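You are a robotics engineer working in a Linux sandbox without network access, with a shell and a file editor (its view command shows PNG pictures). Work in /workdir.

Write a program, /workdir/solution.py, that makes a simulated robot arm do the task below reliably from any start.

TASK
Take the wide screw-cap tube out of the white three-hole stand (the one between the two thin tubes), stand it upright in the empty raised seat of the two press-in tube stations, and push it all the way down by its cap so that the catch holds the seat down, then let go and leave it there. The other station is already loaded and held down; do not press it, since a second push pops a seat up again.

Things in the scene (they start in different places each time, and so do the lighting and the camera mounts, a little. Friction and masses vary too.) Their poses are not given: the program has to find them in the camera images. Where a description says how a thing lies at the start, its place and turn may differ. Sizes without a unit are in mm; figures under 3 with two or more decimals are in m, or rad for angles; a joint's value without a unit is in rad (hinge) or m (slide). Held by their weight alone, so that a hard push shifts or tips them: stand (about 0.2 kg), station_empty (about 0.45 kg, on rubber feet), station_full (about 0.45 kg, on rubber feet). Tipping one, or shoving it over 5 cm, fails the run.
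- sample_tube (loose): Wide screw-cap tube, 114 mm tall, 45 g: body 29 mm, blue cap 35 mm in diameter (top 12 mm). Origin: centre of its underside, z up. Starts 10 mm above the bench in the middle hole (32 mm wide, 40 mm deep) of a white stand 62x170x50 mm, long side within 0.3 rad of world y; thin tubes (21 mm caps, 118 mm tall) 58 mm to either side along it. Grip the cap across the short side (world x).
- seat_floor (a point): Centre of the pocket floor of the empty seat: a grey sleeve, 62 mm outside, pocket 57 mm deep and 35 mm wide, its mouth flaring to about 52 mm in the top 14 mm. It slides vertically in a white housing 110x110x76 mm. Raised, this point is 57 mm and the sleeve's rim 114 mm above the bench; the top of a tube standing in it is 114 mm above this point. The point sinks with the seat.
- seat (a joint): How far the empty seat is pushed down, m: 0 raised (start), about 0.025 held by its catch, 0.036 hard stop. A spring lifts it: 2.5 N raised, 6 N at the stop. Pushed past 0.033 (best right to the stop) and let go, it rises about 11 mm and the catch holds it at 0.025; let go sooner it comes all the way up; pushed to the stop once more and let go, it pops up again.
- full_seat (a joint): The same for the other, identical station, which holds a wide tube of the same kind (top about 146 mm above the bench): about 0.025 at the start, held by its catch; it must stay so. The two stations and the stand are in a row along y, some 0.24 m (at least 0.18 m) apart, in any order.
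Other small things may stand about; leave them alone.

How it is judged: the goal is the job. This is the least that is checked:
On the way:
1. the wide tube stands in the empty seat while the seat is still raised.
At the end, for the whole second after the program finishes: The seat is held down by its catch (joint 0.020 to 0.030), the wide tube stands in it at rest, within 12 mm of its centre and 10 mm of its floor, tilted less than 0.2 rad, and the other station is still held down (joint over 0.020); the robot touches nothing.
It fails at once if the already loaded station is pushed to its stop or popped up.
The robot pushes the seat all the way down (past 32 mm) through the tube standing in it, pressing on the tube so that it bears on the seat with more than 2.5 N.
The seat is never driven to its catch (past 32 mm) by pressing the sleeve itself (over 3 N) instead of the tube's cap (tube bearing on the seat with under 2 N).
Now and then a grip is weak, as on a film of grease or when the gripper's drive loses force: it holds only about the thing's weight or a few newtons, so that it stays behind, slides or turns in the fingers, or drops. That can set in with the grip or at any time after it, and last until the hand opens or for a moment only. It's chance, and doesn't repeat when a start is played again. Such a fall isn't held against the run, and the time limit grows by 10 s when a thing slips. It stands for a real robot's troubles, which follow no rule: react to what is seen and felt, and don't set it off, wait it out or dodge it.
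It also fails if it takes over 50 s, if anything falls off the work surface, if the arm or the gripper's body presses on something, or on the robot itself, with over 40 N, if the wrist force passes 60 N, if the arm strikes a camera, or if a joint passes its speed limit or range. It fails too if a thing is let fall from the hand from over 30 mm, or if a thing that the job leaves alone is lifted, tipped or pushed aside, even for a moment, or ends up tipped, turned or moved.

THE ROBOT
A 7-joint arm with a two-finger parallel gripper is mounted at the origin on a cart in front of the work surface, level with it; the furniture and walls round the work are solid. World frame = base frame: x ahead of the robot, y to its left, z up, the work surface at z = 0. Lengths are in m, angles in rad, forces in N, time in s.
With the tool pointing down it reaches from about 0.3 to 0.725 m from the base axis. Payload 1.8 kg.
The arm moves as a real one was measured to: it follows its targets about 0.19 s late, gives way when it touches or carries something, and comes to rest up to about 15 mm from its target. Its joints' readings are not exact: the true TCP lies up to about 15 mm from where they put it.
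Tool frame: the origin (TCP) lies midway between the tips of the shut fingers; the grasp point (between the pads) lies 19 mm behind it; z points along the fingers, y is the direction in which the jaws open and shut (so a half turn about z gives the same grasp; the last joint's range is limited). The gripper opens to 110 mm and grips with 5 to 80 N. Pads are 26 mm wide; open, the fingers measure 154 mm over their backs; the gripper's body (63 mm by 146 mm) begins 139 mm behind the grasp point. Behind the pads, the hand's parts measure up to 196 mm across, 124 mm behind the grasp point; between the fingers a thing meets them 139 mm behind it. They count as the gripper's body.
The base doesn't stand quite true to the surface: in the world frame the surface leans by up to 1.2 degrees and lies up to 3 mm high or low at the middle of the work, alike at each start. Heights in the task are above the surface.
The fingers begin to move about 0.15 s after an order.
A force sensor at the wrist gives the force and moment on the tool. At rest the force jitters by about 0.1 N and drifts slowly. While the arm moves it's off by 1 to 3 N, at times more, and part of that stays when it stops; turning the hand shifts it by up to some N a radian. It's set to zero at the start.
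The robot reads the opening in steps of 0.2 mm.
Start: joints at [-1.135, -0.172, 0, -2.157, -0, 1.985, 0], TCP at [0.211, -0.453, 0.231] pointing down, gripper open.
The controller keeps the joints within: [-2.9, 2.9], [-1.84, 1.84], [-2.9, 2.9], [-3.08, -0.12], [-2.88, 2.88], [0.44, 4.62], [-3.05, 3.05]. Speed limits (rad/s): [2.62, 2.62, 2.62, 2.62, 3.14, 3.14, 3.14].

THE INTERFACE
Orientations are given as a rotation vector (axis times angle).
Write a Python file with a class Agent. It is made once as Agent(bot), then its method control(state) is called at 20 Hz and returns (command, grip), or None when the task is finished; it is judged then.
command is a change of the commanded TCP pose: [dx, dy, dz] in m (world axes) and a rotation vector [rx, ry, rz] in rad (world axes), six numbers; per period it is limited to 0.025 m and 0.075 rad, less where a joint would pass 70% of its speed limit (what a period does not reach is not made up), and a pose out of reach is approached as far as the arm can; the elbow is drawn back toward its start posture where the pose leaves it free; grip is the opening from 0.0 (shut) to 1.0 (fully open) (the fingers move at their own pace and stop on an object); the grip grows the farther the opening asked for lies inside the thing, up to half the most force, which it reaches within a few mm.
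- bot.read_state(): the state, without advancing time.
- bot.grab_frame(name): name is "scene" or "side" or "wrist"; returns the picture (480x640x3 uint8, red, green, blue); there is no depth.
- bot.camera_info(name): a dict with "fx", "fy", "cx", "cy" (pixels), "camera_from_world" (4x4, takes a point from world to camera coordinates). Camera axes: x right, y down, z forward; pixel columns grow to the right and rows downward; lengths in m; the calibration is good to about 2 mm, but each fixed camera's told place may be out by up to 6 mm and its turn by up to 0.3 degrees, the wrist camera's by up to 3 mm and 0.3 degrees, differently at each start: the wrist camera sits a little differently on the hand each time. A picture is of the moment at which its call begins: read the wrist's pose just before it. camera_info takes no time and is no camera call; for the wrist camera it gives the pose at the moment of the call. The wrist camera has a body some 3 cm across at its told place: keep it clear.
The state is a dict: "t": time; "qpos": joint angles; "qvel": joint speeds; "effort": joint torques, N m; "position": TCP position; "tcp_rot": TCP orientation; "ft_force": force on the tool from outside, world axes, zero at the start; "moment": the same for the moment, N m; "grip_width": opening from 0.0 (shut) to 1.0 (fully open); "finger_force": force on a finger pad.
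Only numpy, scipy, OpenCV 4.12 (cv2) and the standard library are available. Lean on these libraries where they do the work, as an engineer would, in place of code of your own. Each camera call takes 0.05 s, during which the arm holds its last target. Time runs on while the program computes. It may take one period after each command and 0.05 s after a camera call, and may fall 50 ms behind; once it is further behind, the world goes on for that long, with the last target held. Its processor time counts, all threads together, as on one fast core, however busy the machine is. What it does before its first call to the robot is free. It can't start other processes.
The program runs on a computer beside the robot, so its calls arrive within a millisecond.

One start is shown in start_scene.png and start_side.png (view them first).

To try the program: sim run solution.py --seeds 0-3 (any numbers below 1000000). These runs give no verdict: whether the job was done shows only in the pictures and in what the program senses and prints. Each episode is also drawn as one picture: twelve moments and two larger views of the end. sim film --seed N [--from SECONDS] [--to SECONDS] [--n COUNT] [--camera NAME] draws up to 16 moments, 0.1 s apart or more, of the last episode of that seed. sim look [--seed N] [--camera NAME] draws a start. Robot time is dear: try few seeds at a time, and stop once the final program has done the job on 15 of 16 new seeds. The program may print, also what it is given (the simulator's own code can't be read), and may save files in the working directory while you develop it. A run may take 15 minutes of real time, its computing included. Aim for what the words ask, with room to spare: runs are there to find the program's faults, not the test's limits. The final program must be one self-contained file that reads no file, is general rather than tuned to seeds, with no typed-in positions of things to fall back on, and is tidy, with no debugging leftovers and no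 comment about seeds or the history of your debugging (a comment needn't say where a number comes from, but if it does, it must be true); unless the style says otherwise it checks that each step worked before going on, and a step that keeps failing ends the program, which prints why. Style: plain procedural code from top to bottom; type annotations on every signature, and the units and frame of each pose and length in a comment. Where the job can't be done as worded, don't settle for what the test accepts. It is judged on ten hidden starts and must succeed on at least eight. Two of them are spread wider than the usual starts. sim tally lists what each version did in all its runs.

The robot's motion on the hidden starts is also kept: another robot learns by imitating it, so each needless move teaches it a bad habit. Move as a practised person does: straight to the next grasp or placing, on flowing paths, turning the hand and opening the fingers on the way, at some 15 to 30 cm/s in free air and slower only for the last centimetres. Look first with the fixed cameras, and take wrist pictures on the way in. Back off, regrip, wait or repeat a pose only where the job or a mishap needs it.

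```bash
cd /workdir; ls -la; sim --help; nproc; python3 -V
```

View /workdir/start_scene.png

View /workdir/start_side.png

```text
total 832
drwxr-xr-x  3 agent agent   4096 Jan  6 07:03 .
drwxr-xr-x 23 root  root    4096 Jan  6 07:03 ..
drwxr-xr-x  2 agent agent   4096 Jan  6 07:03 pics
-rw-r--r--  1 agent agent 334881 Jan  1  1970 start_scene.png
-rw-r--r--  1 agent agent 502283 Jan  1  1970 start_side.png
usage: sim [-h] {run,look,film,tally} ...

positional arguments:
  {run,look,film,tally}

options:
  -h, --help            show this help message and exit
4
Python 3.13.15
```

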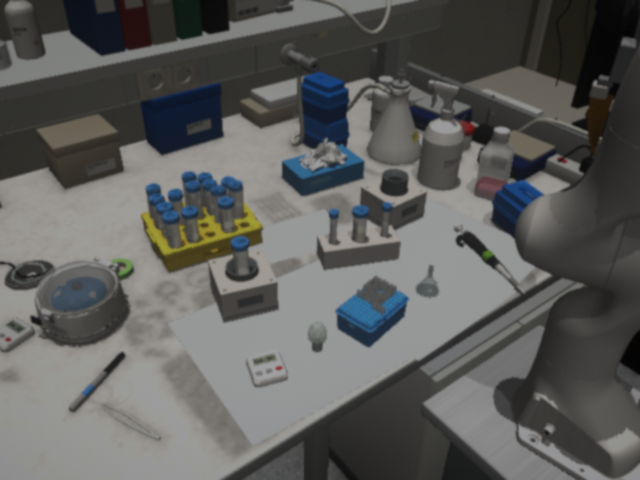

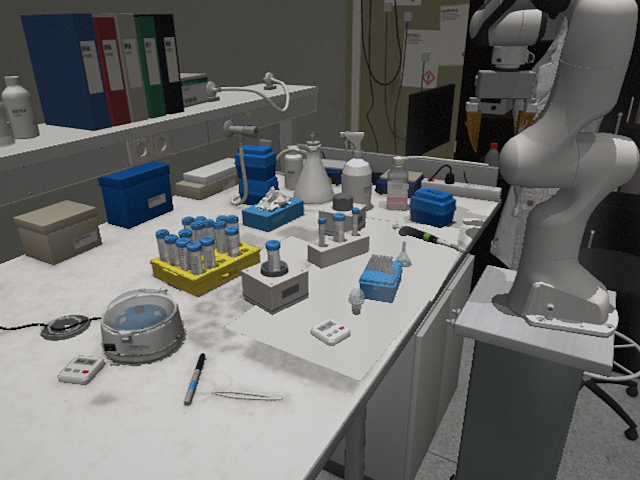

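```bash
cd /workdir; for c in run look film tally; do sim $c --help; done; ls pics; sim tally; python3 -c "import matplotlib" 
```

```text
usage: sim run [-h] [--seeds SEEDS] [--film] program

positional arguments:
  program

options:
  -h, --help     show this help message and exit
  --seeds SEEDS
  --film
usage: sim look [-h] [--seed SEED] [--camera CAMERA]

options:
  -h, --help       show this help message and exit
  --seed SEED
  --camera CAMERA
usage: sim film [-h] [--seed SEED] [--from START] [--to STOP] [--n N]
                [--camera CAMERA]

options:
  -h, --help       show this help message and exit
  --seed SEED
  --from START
  --to STOP
  --n N
  --camera CAMERA
usage: sim tally [-h] [program]

positional arguments:
  program

options:
  -h, --help  show this help message and exit
no runs yet
Traceback (most recent call last):
  File "<string>", line 1, in <module>
    import matplotlib
ModuleNotFoundError: No module named 'matplotlib'
```

```bash
cd /workdir; mkdir -p data; cat > grab.py <<'E'
import numpy as np, cv2, pickle, time, os
class Agent:
    def __init__(s, bot):
        s.bot=bot
    def control(s, st):
        d={'st':st}
        for n in ('scene','side','wrist'):
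            d[n+'_i']=s.bot.camera_info(n); d[n]=s.bot.grab_frame(n)
        k=len([f for f in os.listdir('data') if f.startswith('g')])
        pickle.dump(d,open('data/g%d.pkl'%time.time_ns(),'wb'))
        print(st); print({k:v for k,v in d.items() if k.endswith('_i')})
        return None
E
time sim run grab.py --seeds 0; ls data pics; sim look --seed 1 --camera wrist
```

```text
seed 0: ran (1.45 s)
  peaks (forces smoothed over 0.04 s; joint_speed as a share of its limit): {'wrist_N': 0.04, 'joint_speed': 0.0}
  printed:
    {'t': 0.0, 'qpos': array([-1.13502779e+00, -1.71486725e-01,  5.32656241e-05, -2.15845090e+00,
           -1.32196581e-07,  1.98512141e+00,  5.24890695e-05]), 'qvel': array([-0.00187603, -0.00027748, -0.00165342,  0.00021937,  0.00074333,
            0.00265978,  0.00033715]), 'effort': array([  0.38899109, -27.16032013,   0.2826574 ,  25.42871549,
             0.78987056,   2.75618637,   0.03183653]), 'position': array([ 0.21078028, -0.45262614,  0.23020479]), 'tcp_rot': array([-2.64828702e+00,  1.68819452e+00,  2.44794135e-03]), 'ft_force': array([0., 0., 0.]), 'moment': array([-0.00359492, -0.00232533, -0.00540733]), 'finger_force': 0.0, 'grip_width': 0.9996923076923078}
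    {'scene_i': {'fx': 606.6856211006353, 'fy': 606.6856211006353, 'cx': 315.2948985760934, 'cy': 237.959493685644, 'camera_from_world': array([[-0.64103458, -0.76743544, -0.01084008,  0.38168271],
           [-0.44462764,  0.38283322, -0.80978082,  0.2734453 ],
           [ 0.62560444, -0.51427771, -0.58663235,  0.99073273],
           [ 0.        ,  0.        ,  0.        ,  1.        ]])}, 'side_i': {'fx': 493.2272460486837, 'fy': 493.2272460486837, 'cx': 311.05093591608284, 'cy': 242.7840235863858, 'camera_from_world': array([[-8.70150251e-01, -4.92786502e-01,  6.71975018e-05,
             5.05186344e-01],
           [-1.99095423e-01,  3.51433043e-01, -9.14798245e-01,
             1.53695525e-01],
           [ 4.50776612e-01, -7.96025301e-01, -4.03911088e-01,
             1.15304859e+00],
           [ 0.00000000e+00,  0.00000000e+00,  0.00000000e+00,
             1.00000000e+00]])}, 'wrist_i': {'fx': 408.16771860636317, 'fy': 408.16771860636317, 'cx': 318.15130071266714, 'cy': 233.59094472205464, 'camera_from_world': array([[-9.06179650e-01, -4.22892683e-01, -4.70432748e-04,
             2.73350588e-03],
           [-4.09346062e-01,  8.76871393e-01,  2.52056268e-01,
             4.50455550e-01],
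           [-1.06180242e-01,  2.28600830e-01, -9.67712466e-01,
             5.83003146e-01],
           [ 0.00000000e+00,  0.00000000e+00,  0.00000000e+00,
             1.00000000e+00]])}}
1 run
data:
g1799219043130640690.pkl

pics:
picture: /workdir/pics/look_1.png

real	0m7.010s
user	0m0.027s
sys	0m0.008s
```

```bash
cd /workdir; sed -i '/print(st)/d' grab.py; time sim run grab.py --seeds 1-15 | grep -c ran; python3 - <<'E'
import pickle,glob,cv2,numpy as np
fs=sorted(glob.glob('data/g*.pkl'));print(len(fs))
D=[pickle.load(open(f,'rb')) for f in fs]
for n in ('scene','side'):
    for b in range(2):
        ims=[d[n][...,::-1] for d in D[b*8:b*8+9]]
        ims=(ims+ims)[:9]
        cv2.imwrite(f'pics/{n}{b}.png',np.vstack([np.hstack(ims[i*3:i*3+3]) for i in range(3)]))
for d in D:
    print([np.round(np.linalg.inv(d[n+'_i']['camera_from_world'])[:3,3],3) for n in ('scene','side','wrist')], [round(d[n+'_i']['fx']) for n in ('scene','side','wrist')])
E
```

View /workdir/pics/scene0.png

View /workdir/pics/side0.png

View /workdir/pics/look_1.png

```text
15
16
[array([-0.254,  0.698,  0.807]), array([-0.05 ,  1.113,  0.606]), array([ 0.249, -0.527,  0.451])] [607, 493, 408]
[array([-0.237,  0.716,  0.809]), array([-0.032,  1.118,  0.629]), array([ 0.249, -0.527,  0.451])] [607, 493, 408]
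[array([-0.248,  0.709,  0.82 ]), array([-0.05 ,  1.11 ,  0.621]), array([ 0.249, -0.527,  0.451])] [607, 493, 408]
[array([-0.242,  0.72 ,  0.831]), array([-0.043,  1.119,  0.63 ]), array([ 0.249, -0.527,  0.451])] [607, 493, 408]
[array([-0.258,  0.697,  0.815]), array([-0.027,  1.113,  0.624]), array([ 0.249, -0.527,  0.451])] [607, 493, 408]
[array([-0.247,  0.725,  0.808]), array([-0.021,  1.108,  0.615]), array([ 0.249, -0.527,  0.451])] [607, 493, 408]
[array([-0.235,  0.726,  0.832]), array([-0.046,  1.108,  0.63 ]), array([ 0.249, -0.527,  0.451])] [607, 493, 408]
[array([-0.268,  0.704,  0.804]), array([-0.048,  1.094,  0.601]), array([ 0.249, -0.527,  0.451])] [607, 493, 408]
[array([-0.268,  0.717,  0.827]), array([-0.021,  1.121,  0.623]), array([ 0.249, -0.527,  0.451])] [607, 493, 408]
[array([-0.267,  0.719,  0.806]), array([-0.035,  1.133,  0.606]), array([ 0.249, -0.527,  0.451])] [607, 493, 408]
[array([-0.257,  0.73 ,  0.807]), array([-0.031,  1.093,  0.613]), array([ 0.249, -0.527,  0.451])] [607, 493, 408]
[array([-0.266,  0.722,  0.828]), array([-0.044,  1.11 ,  0.611]), array([ 0.249, -0.527,  0.451])] [607, 493, 408]
[array([-0.237,  0.713,  0.822]), array([-0.026,  1.101,  0.626]), array([ 0.249, -0.527,  0.451])] [607, 493, 408]
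[array([-0.249,  0.716,  0.809]), array([-0.022,  1.095,  0.61 ]), array([ 0.249, -0.527,  0.451])] [607, 493, 408]
[array([-0.248,  0.713,  0.805]), array([-0.017,  1.127,  0.61 ]), array([ 0.249, -0.527,  0.451])] [607, 493, 408]
[array([-0.272,  0.711,  0.804]), array([-0.017,  1.096,  0.624]), array([ 0.249, -0.527,  0.451])] [607, 493, 408]

real	0m32.181s
user	0m0.037s
sys	0m0.007s
```

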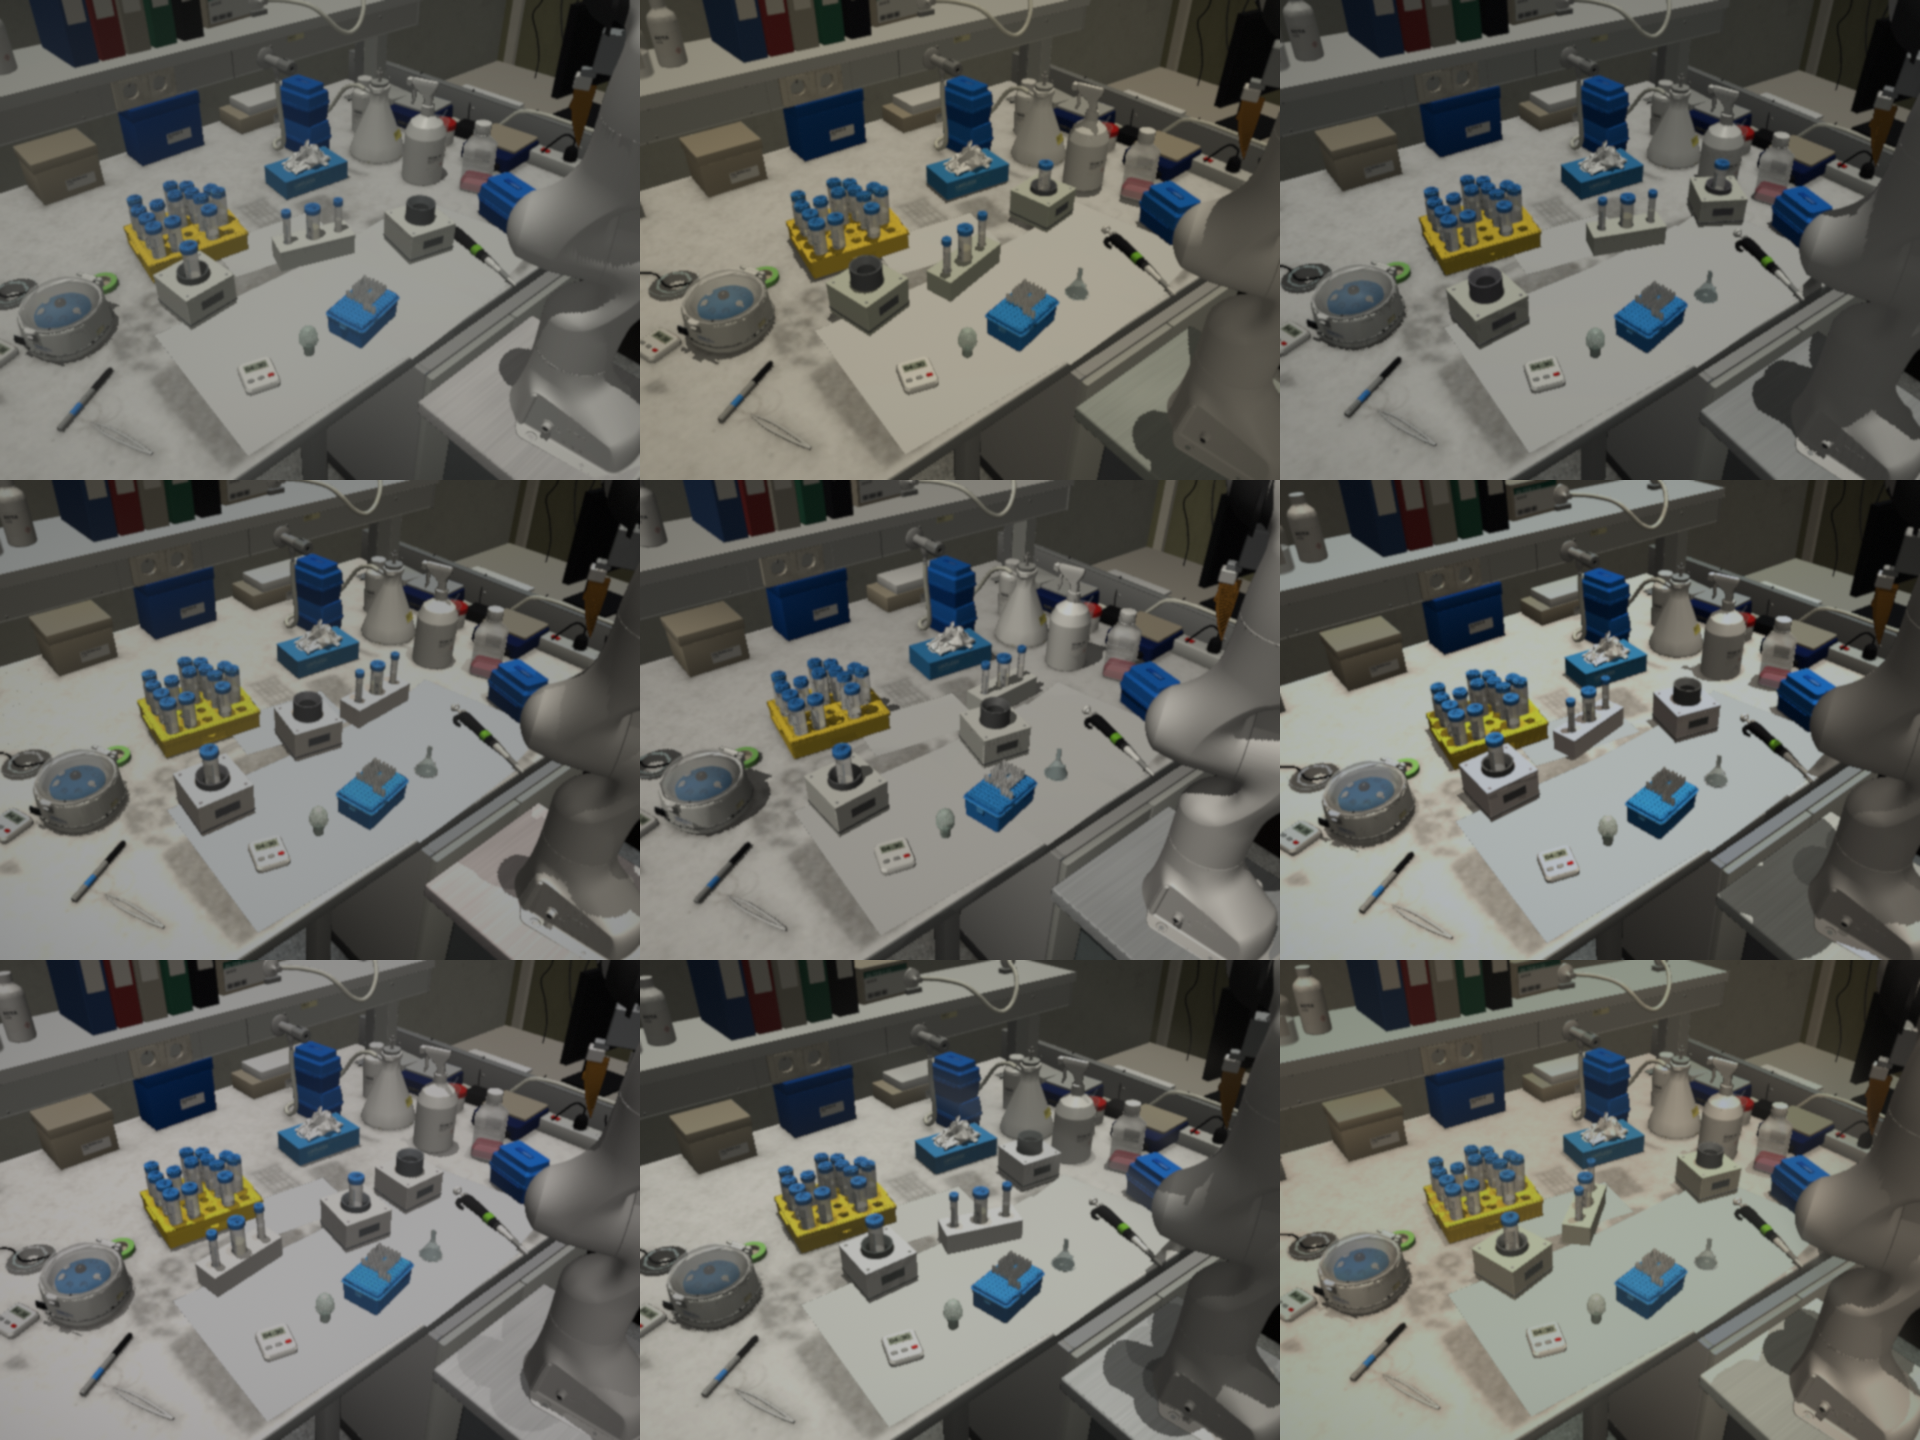

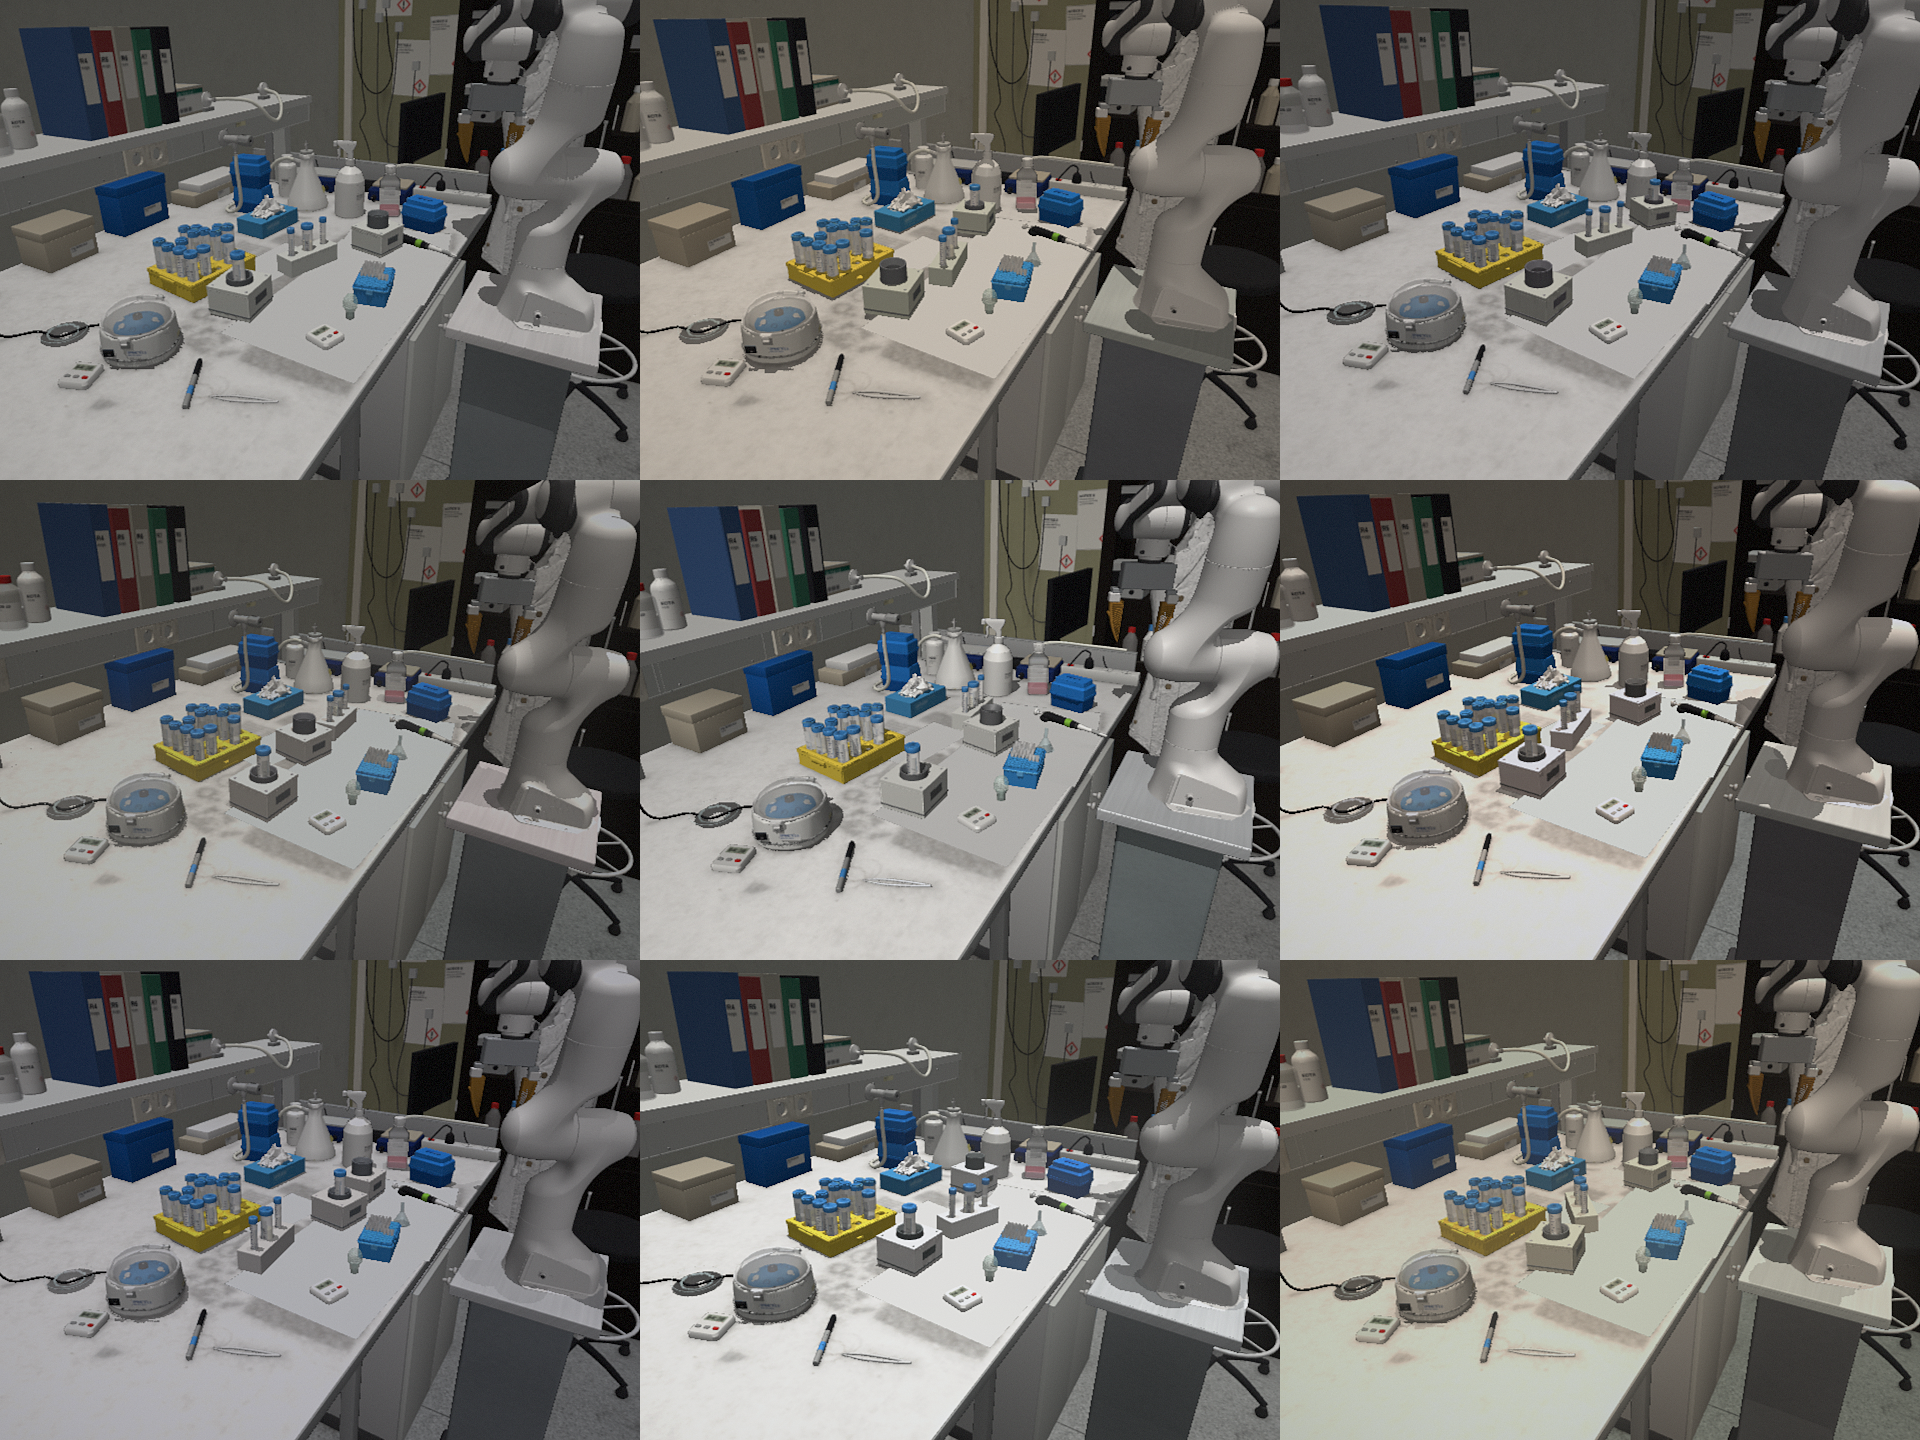

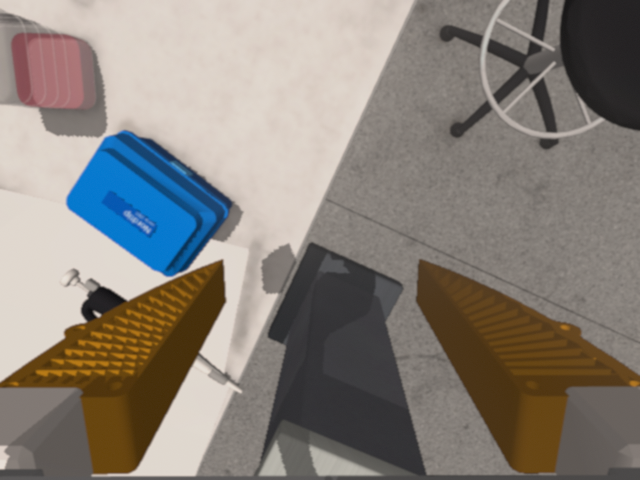

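```bash
cd /workdir; cat > util.py <<'E'
import pickle,glob,cv2,numpy as np
def load(): return [pickle.load(open(f,'rb')) for f in sorted(glob.glob('data/g*.pkl'))]
def P(i):
    K=np.array([[i['fx'],0,i['cx']],[0,i['fy'],i['cy']],[0,0,1]]); return K@i['camera_from_world'][:3]
def rect(im,i,z,r=0.002):
    A=np.array([[0,-r,0.85],[-r,0,0.5],[0,0,z],[0,0,1]])
    return cv2.warpPerspective(im,P(i)@A,(int(1/r),int(.6/r)),flags=cv2.WARP_INVERSE_MAP|cv2.INTER_LINEAR)
E
python3 - <<'E'
from util import *
D=load()
ims=[]
for k,d in enumerate(D):
    a=rect(d['scene'],d['scene_i'],0.118)[...,::-1].copy()
    for x in np.arange(.3,.85,.1): cv2.line(a,(0,int((.85-x)/.002+.5)),(10,int((.85-x)/.002+.5)),(0,0,255))
    cv2.putText(a,str(k),(20,20),0,.7,(0,0,255),2)
    ims.append(a)
cv2.imwrite('pics/r.png',np.vstack([np.hstack(ims[i*4:i*4+4]) for i in range(4)]))
ims=[np.hstack([cv2.resize(d['scene'][140:340,160:480,::-1],None,fx=3,fy=3,interpolation=cv2.INTER_CUBIC),cv2.resize(d['side'][140:340,160:480,::-1],None,fx=3,fy=3,interpolation=cv2.INTER_CUBIC)]) for d in (D[4],D[8],D[5])]
cv2.imwrite('pics/z.png',np.vstack(ims))
from scipy.spatial.transform import Rotation as R
d=D[0];st=d['st'];T=np.eye(4);T[:3,:3]=R.from_rotvec(st['tcp_rot']).as_matrix();T[:3,3]=st['position']
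print(T.round(3));print((np.linalg.inv(T)@np.linalg.inv(d['wrist_i']['camera_from_world'])).round(4))
E
```

View /workdir/pics/r.png

View /workdir/pics/z.png

```text
[[ 0.422 -0.907 -0.001  0.211]
 [-0.907 -0.422  0.002 -0.453]
 [-0.002  0.    -1.     0.23 ]
 [ 0.     0.     0.     1.   ]]
[[ 9.000e-04 -9.682e-01 -2.503e-01  8.320e-02]
 [ 1.000e+00  1.000e-03 -2.000e-04 -3.000e-03]
 [ 5.000e-04 -2.503e-01  9.682e-01 -2.206e-01]
 [ 0.000e+00  0.000e+00  0.000e+00  1.000e+00]]
```

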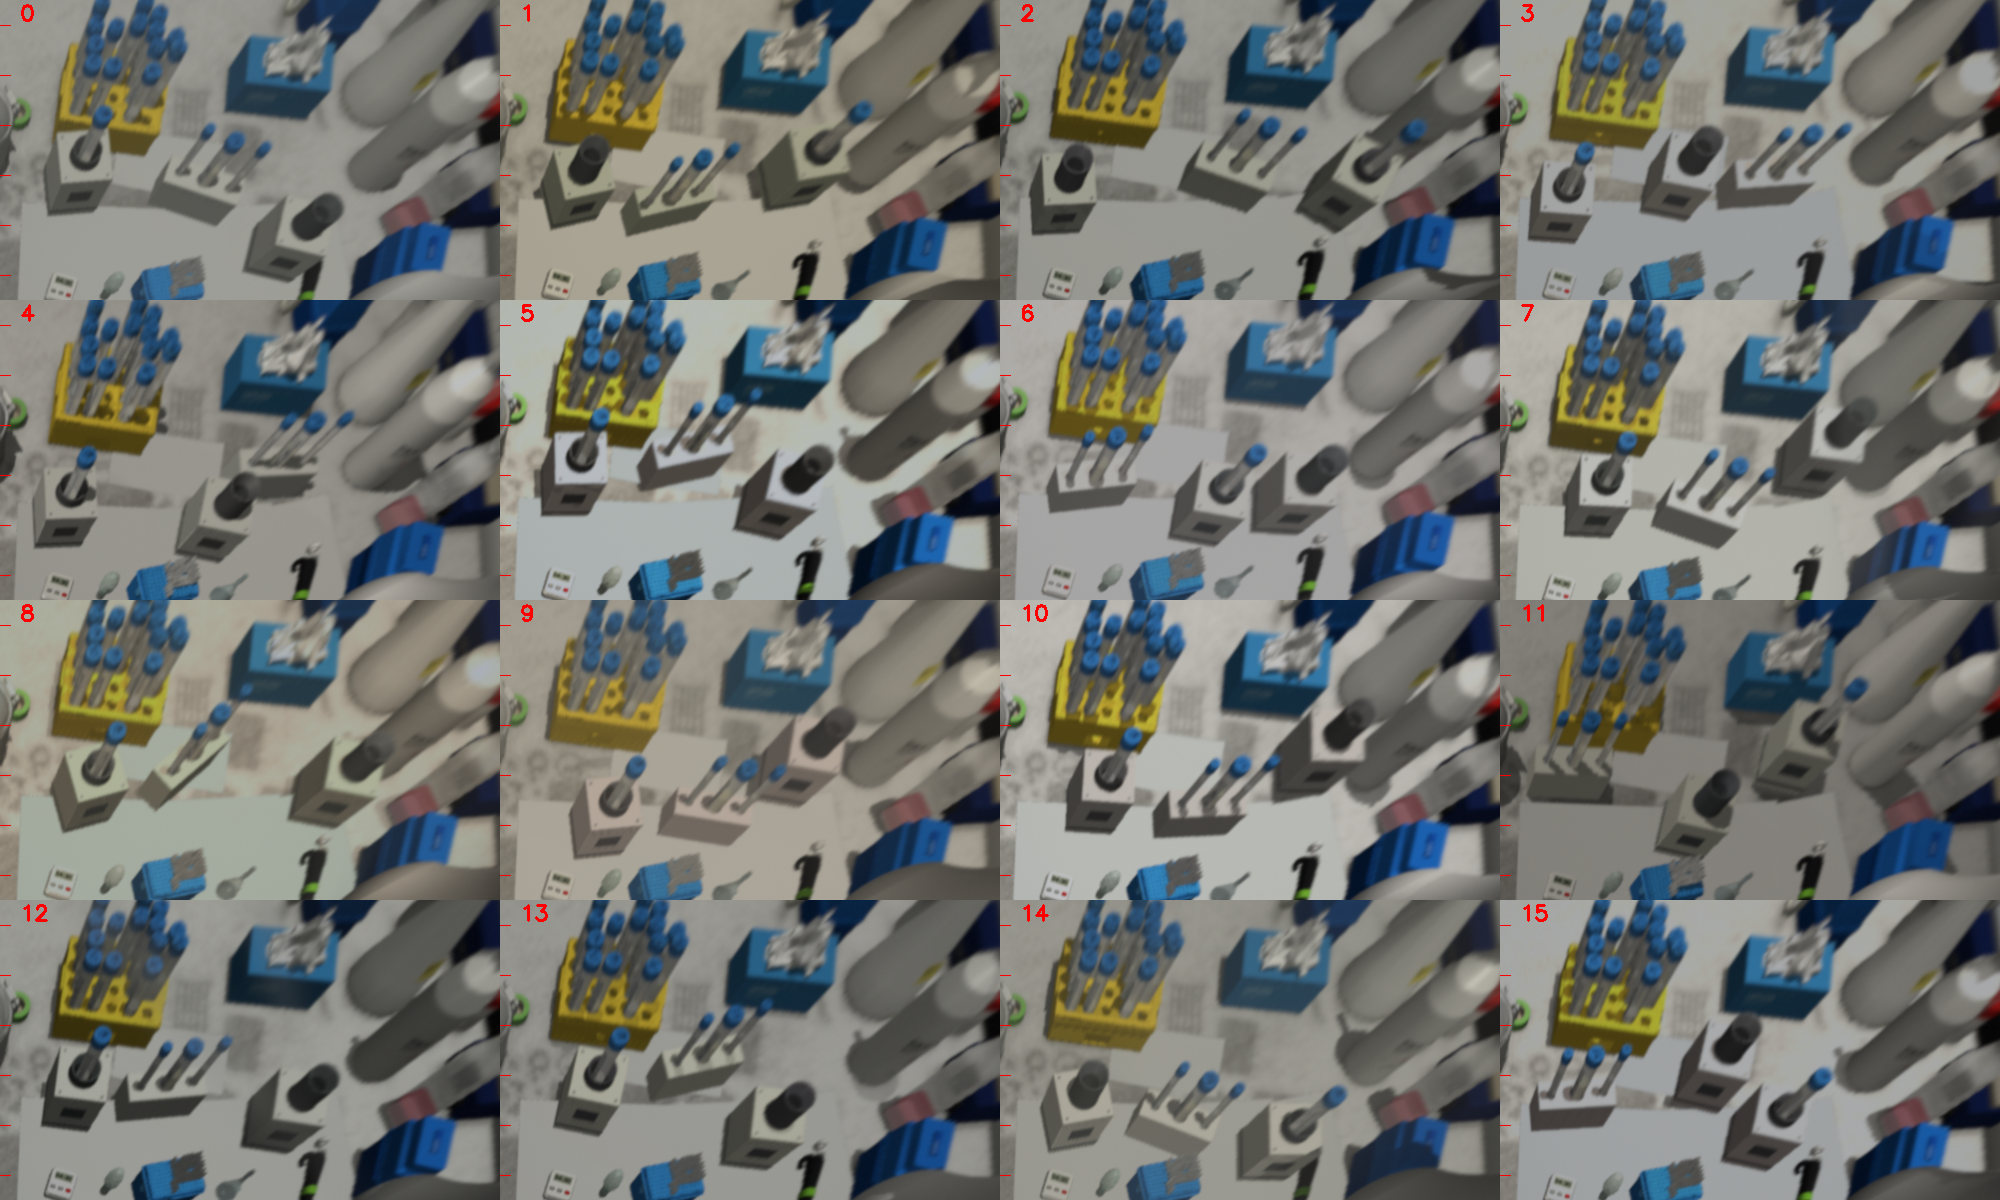

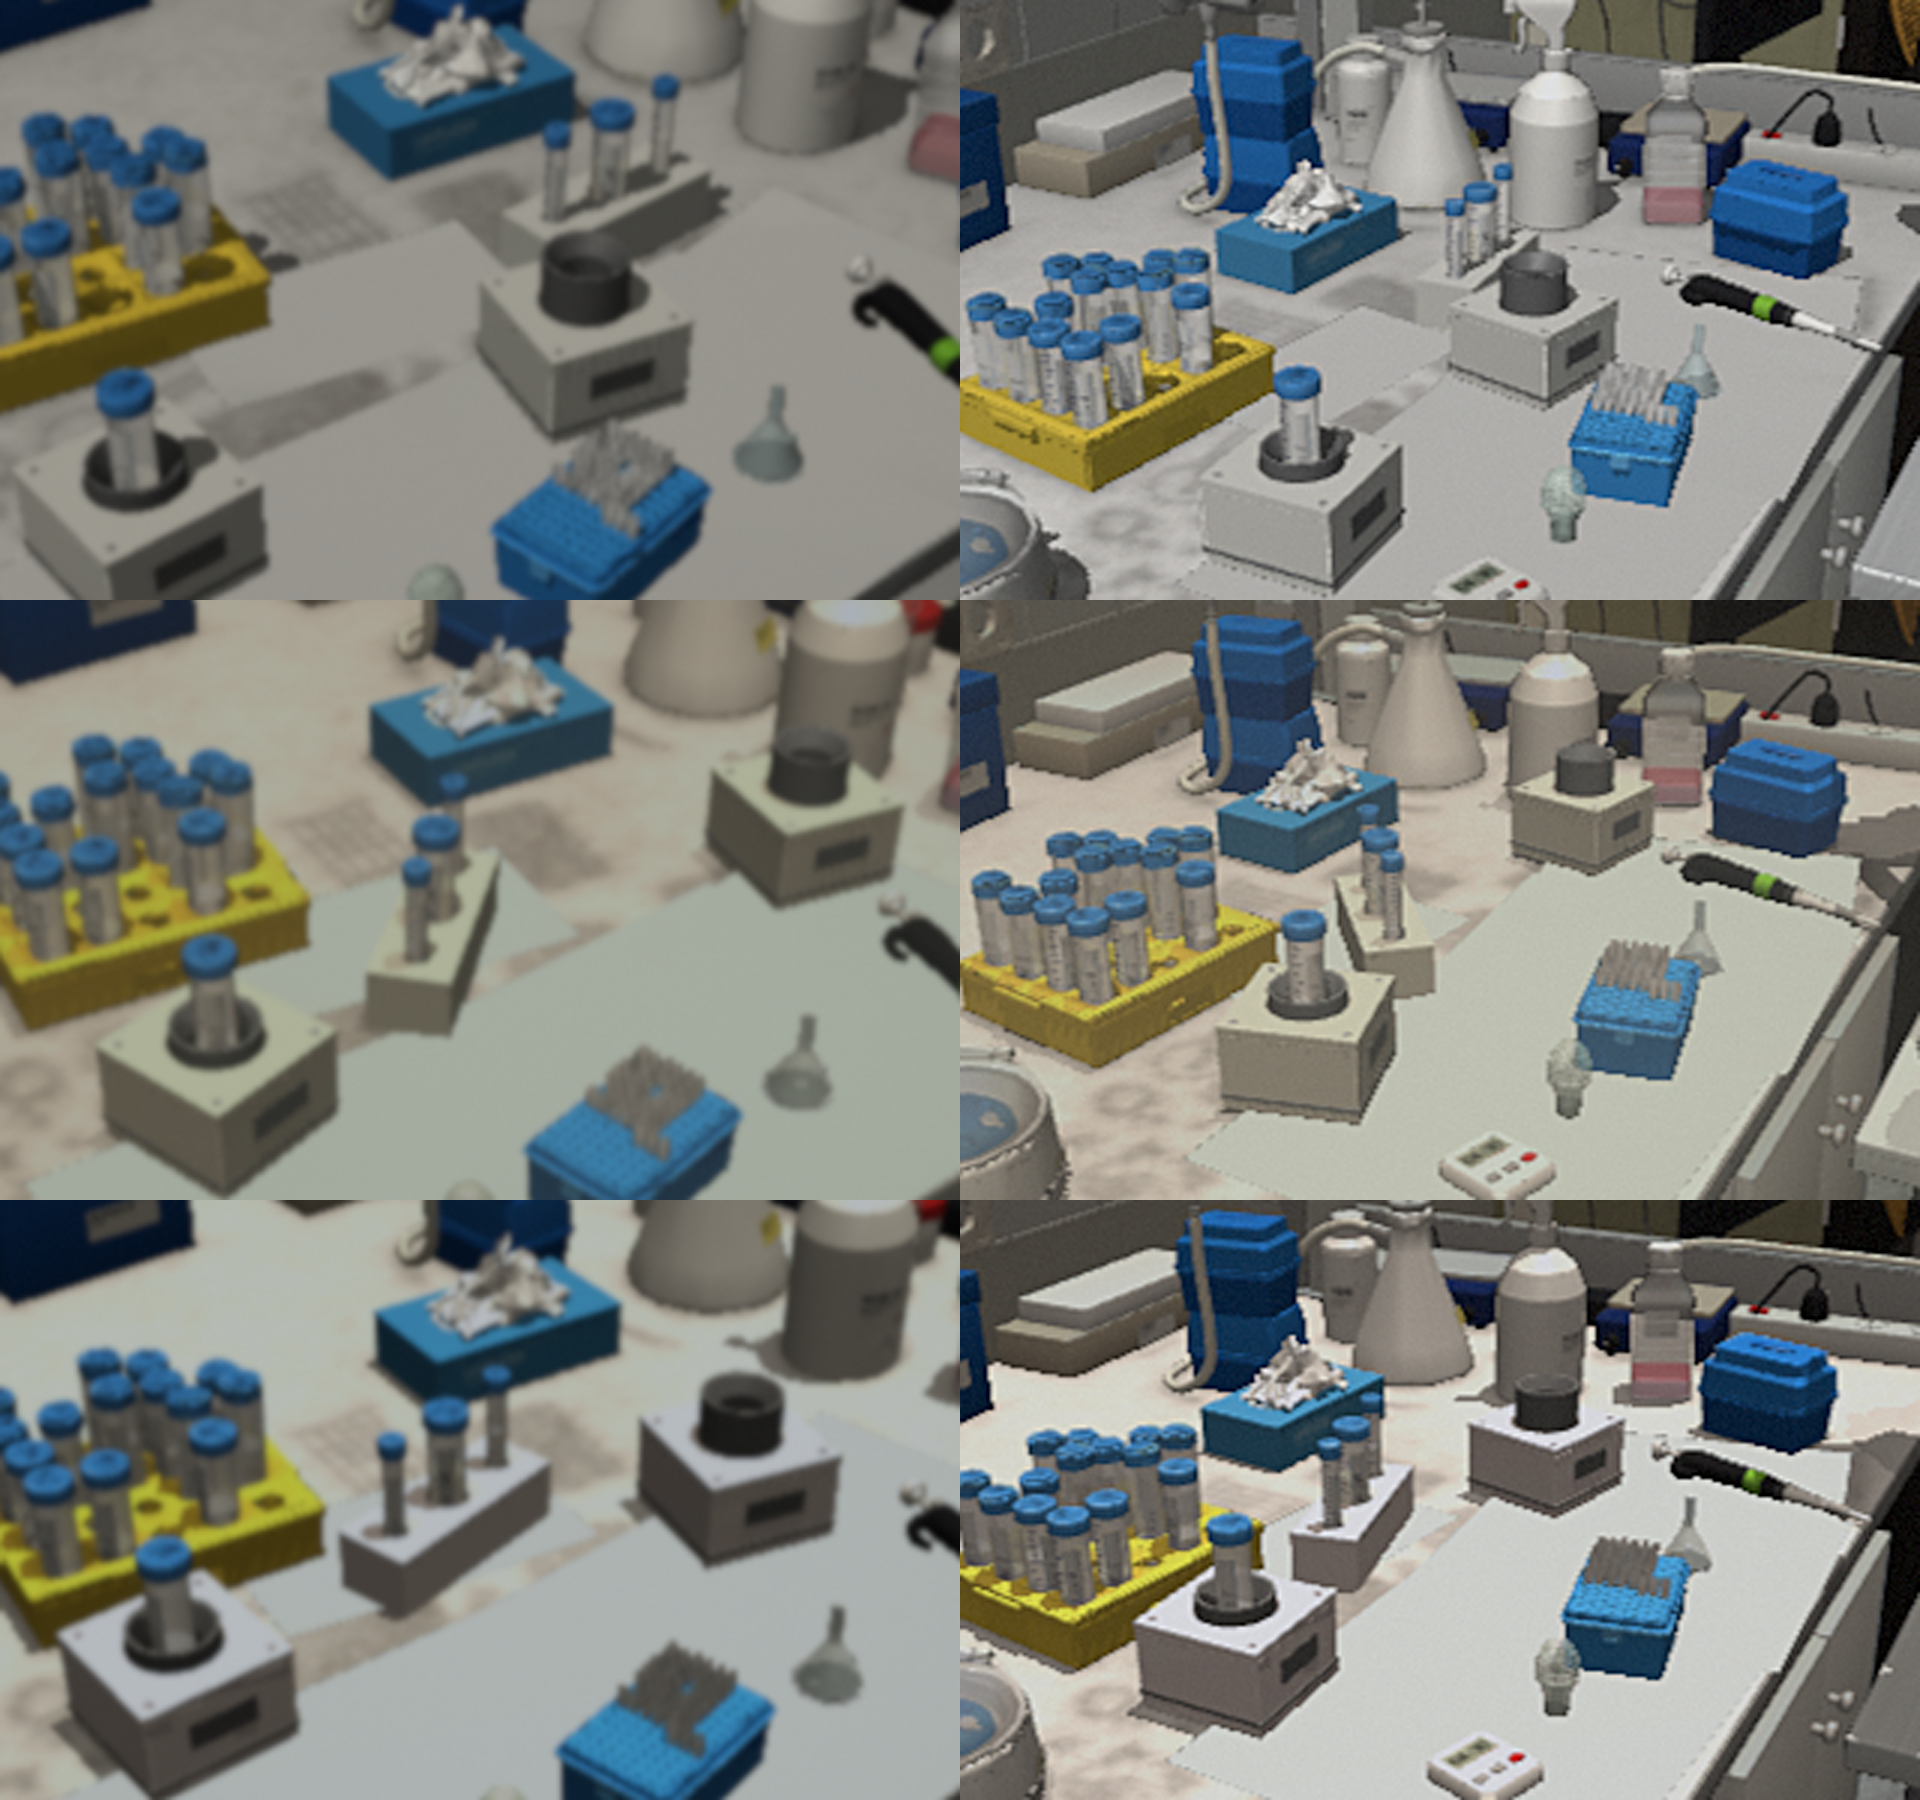

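```bash
cd /workdir; cat > det.py <<'E'
import numpy as np, cv2, time
from util import *
cv2.setNumThreads(1)
STEP=0.004; X0,Y0=0.30,-0.48; NX,NY=112,240
def feats(im):
    f=cv2.GaussianBlur(im,(0,0),0.7).astype(np.float32)+4
    w=np.median(f[240:400:4,100:340:4].reshape(-1,3),axis=0); f/=w
    r,g,b=cv2.split(f)
    blue=np.clip(((b-r)/(b+r)-0.1)/0.25,0,1)
    hi=np.maximum(np.maximum(r,g),b); lo=np.minimum(np.minimum(r,g),b)
    col=np.clip(((hi-lo)/(hi+lo)-0.12)/0.15,0,1)
    return blue,col,np.log(g)
def samp(m,Pm,pts):
    out=[]
    for x,y,z in pts:
        A=np.array([[0,STEP,X0+x],[STEP,0,Y0+y],[0,0,z],[0,0,1]])
        out.append(cv2.warpPerspective(m,Pm@A,(NY,NX),flags=cv2.WARP_INVERSE_MAP|cv2.INTER_LINEAR,borderMode=cv2.BORDER_REPLICATE))
    return np.array(out)
def ring(r,z,a): return np.c_[r*np.cos(a),r*np.sin(a),np.full(len(a),z)]
def shift(m,d): return cv2.warpAffine(m,np.array([[1,0,d[1]/STEP],[0,1,d[0]/STEP]]),(NY,NX),flags=cv2.WARP_INVERSE_MAP|cv2.INTER_LINEAR)
YAWS=np.arange(-1.0,1.01,0.1)
def scores(im,info):
    blue,col,lg=feats(im);Pm=P(info)
    c=np.linalg.inv(info['camera_from_world'])[:3,3]; a=np.arctan2(c[1],c[0]-.5)
    full=np.arange(6)*np.pi/3
    wide=samp(blue,Pm,ring(.011,.120,full)).mean(0)-samp(col,Pm,[(0,0,.065),(0,0,.05)]).mean(0)*0.7
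    thin=samp(blue,Pm,[(0,0,.118)])[0]-0.5*samp(blue,Pm,ring(.018,.118,a+np.array([-1,1])*np.pi/2)).mean(0)-0.5*samp(col,Pm,ring(.015,.05,full)).mean(0)
    thin=cv2.dilate(thin,np.ones((3,3)))
    st=[]
    for y in YAWS:
        d=0.058*np.array([-np.sin(y),np.cos(y)])
        st.append(wide+0.5*(shift(thin,d)+shift(thin,-d)))
    front=a+np.linspace(-1.1,1.1,5)
    sl=np.vstack([ring(.029,.085,front),ring(.029,.102,front),ring(.018,.114,full),[(0,0,.114)]])
    S=samp(lg,Pm,sl);H=samp(lg,Pm,ring(.045,.076,a+np.linspace(-1.7,1.7,7)))
    seat=H.mean(0)-S.mean(0)-H.std(0)-S.std(0)-samp(col,Pm,sl[::2]).mean(0)
    S=samp(lg,Pm,ring(.030,.084,front))
    ld=samp(blue,Pm,ring(.011,.142,full)).mean(0)-samp(col,Pm,[(0,0,.105),(0,0,.09)]).mean(0)+np.minimum(H.mean(0)-S.mean(0)-H.std(0),0.8)
    return np.array(st),seat,ld
def fuse(a,b): return a+cv2.dilate(b,np.ones((5,5)))
def peak(s):
    i,j=np.unravel_index(s.argmax(),s.shape); t=s.copy(); t[max(i-12,0):i+13,max(j-12,0):j+13]=-9
    k,l=np.unravel_index(t.argmax(),t.shape)
    return np.round([X0+i*STEP,Y0+j*STEP,s.max(),t.max(),X0+k*STEP,Y0+l*STEP],3),(i,j)
if __name__=='__main__':
  np.set_printoptions(suppress=True,linewidth=200)
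  for k,d in enumerate(load()):
    t=time.time()
    A=scores(d['scene'],d['scene_i']);B=scores(d['side'],d['side_i'])
    st=np.array([fuse(a,b) for a,b in zip(A[0],B[0])])
    p,ij=peak(st.max(0))
    print(k,p,round(YAWS[st[:,ij[0],ij[1]].argmax()],1),peak(fuse(A[1],B[1]))[0],peak(fuse(A[2],B[2]))[0],round(time.time()-t,2))
E
python3 det.py
```

```text
0 [0.56  0.04  3.829 3.229 0.64  0.032] -0.3 [ 0.436 -0.152  1.502  0.45   0.584  0.316] [ 0.584  0.312  3.397  1.776  0.3   -0.064] 0.08
1 [0.528 0.096 4.    3.613 0.668 0.   ] 0.2 [ 0.556  0.308  1.93   0.498  0.596 -0.188] [ 0.596 -0.192  3.6    1.938  0.644  0.06 ] 0.06
2 [ 0.588 -0.032  3.967  3.641  0.656 -0.008] -0.3 [ 0.536  0.34   2.01   0.897  0.564 -0.292] [ 0.556 -0.292  3.6    2.073  0.628  0.02 ] 0.06
3 [ 0.576 -0.12   3.957  3.087  0.684 -0.008] 0.1 [0.572 0.08  1.786 0.701 0.512 0.348] [0.516 0.344 3.6   1.798 0.572 0.08 ] 0.06
4 [ 0.604 -0.128  4.     3.691  0.664  0.004] -0.0 [0.48  0.004 1.401 0.371 0.508 0.332] [0.504 0.34  3.6   2.044 0.628 0.064] 0.06
5 [0.636 0.056 3.744 3.572 0.676 0.004] 0.3 [ 0.536 -0.14   2.102  0.982  0.58   0.316] [0.576 0.316 3.6   2.272 0.624 0.068] 0.06
6 [ 0.572  0.268  4.     3.395  0.688 -0.052] 0.1 [ 0.532 -0.168  1.642  0.706  0.512  0.016] [0.512 0.016 3.6   1.949 0.644 0.052] 0.07
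7 [ 0.52   0.024  3.964  3.334  0.668 -0.008] -0.2 [ 0.636 -0.232  1.648  0.849  0.532  0.264] [ 0.536  0.26   3.6    1.762  0.644 -0.24 ] 0.07
8 [0.62  0.06  3.718 3.435 0.664 0.008] 0.7 [ 0.564 -0.264  1.39   0.622  0.548  0.284] [0.556 0.284 3.598 1.87  0.736 0.328] 0.07
9 [ 0.508  0.008  3.619  3.087  0.68  -0.004] -0.2 [ 0.608 -0.18   1.306  0.481  0.48   0.252] [0.492 0.244 3.143 1.796 0.736 0.208] 0.06
10 [0.512 0.028 3.92  3.404 0.668 0.004] -0.0 [ 0.624 -0.22   0.939  0.622  0.536  0.26 ] [0.54  0.26  3.538 1.725 0.62  0.06 ] 0.06
11 [ 0.612  0.316  3.953  3.274  0.668 -0.004] -0.0 [0.488 0.048 0.779 0.078 0.588 0.076] [ 0.648 -0.184  3.223  1.825  0.712  0.172] 0.06
12 [ 0.556  0.112  3.936  3.355  0.704 -0.02 ] 0.2 [ 0.496 -0.148  2.259  0.937  0.54   0.312] [ 0.544  0.312  3.6    1.799  0.312 -0.096] 0.06
13 [0.612 0.036 3.84  3.475 0.676 0.008] 0.2 [ 0.46  -0.1    2.217  0.895  0.54   0.276] [0.54  0.28  3.6   2.414 0.616 0.056] 0.06
14 [0.488 0.084 4.    3.405 0.68  0.004] -0.4 [ 0.504  0.312  1.729  0.731  0.432 -0.136] [ 0.432 -0.14   3.6    1.968  0.74   0.212] 0.05
15 [ 0.532  0.312  4.     3.603  0.66  -0.004] -0.0 [ 0.6    0.004  2.064  0.718  0.468 -0.108] [ 0.464 -0.108  3.6    2.924  0.608  0.012] 0.06
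```

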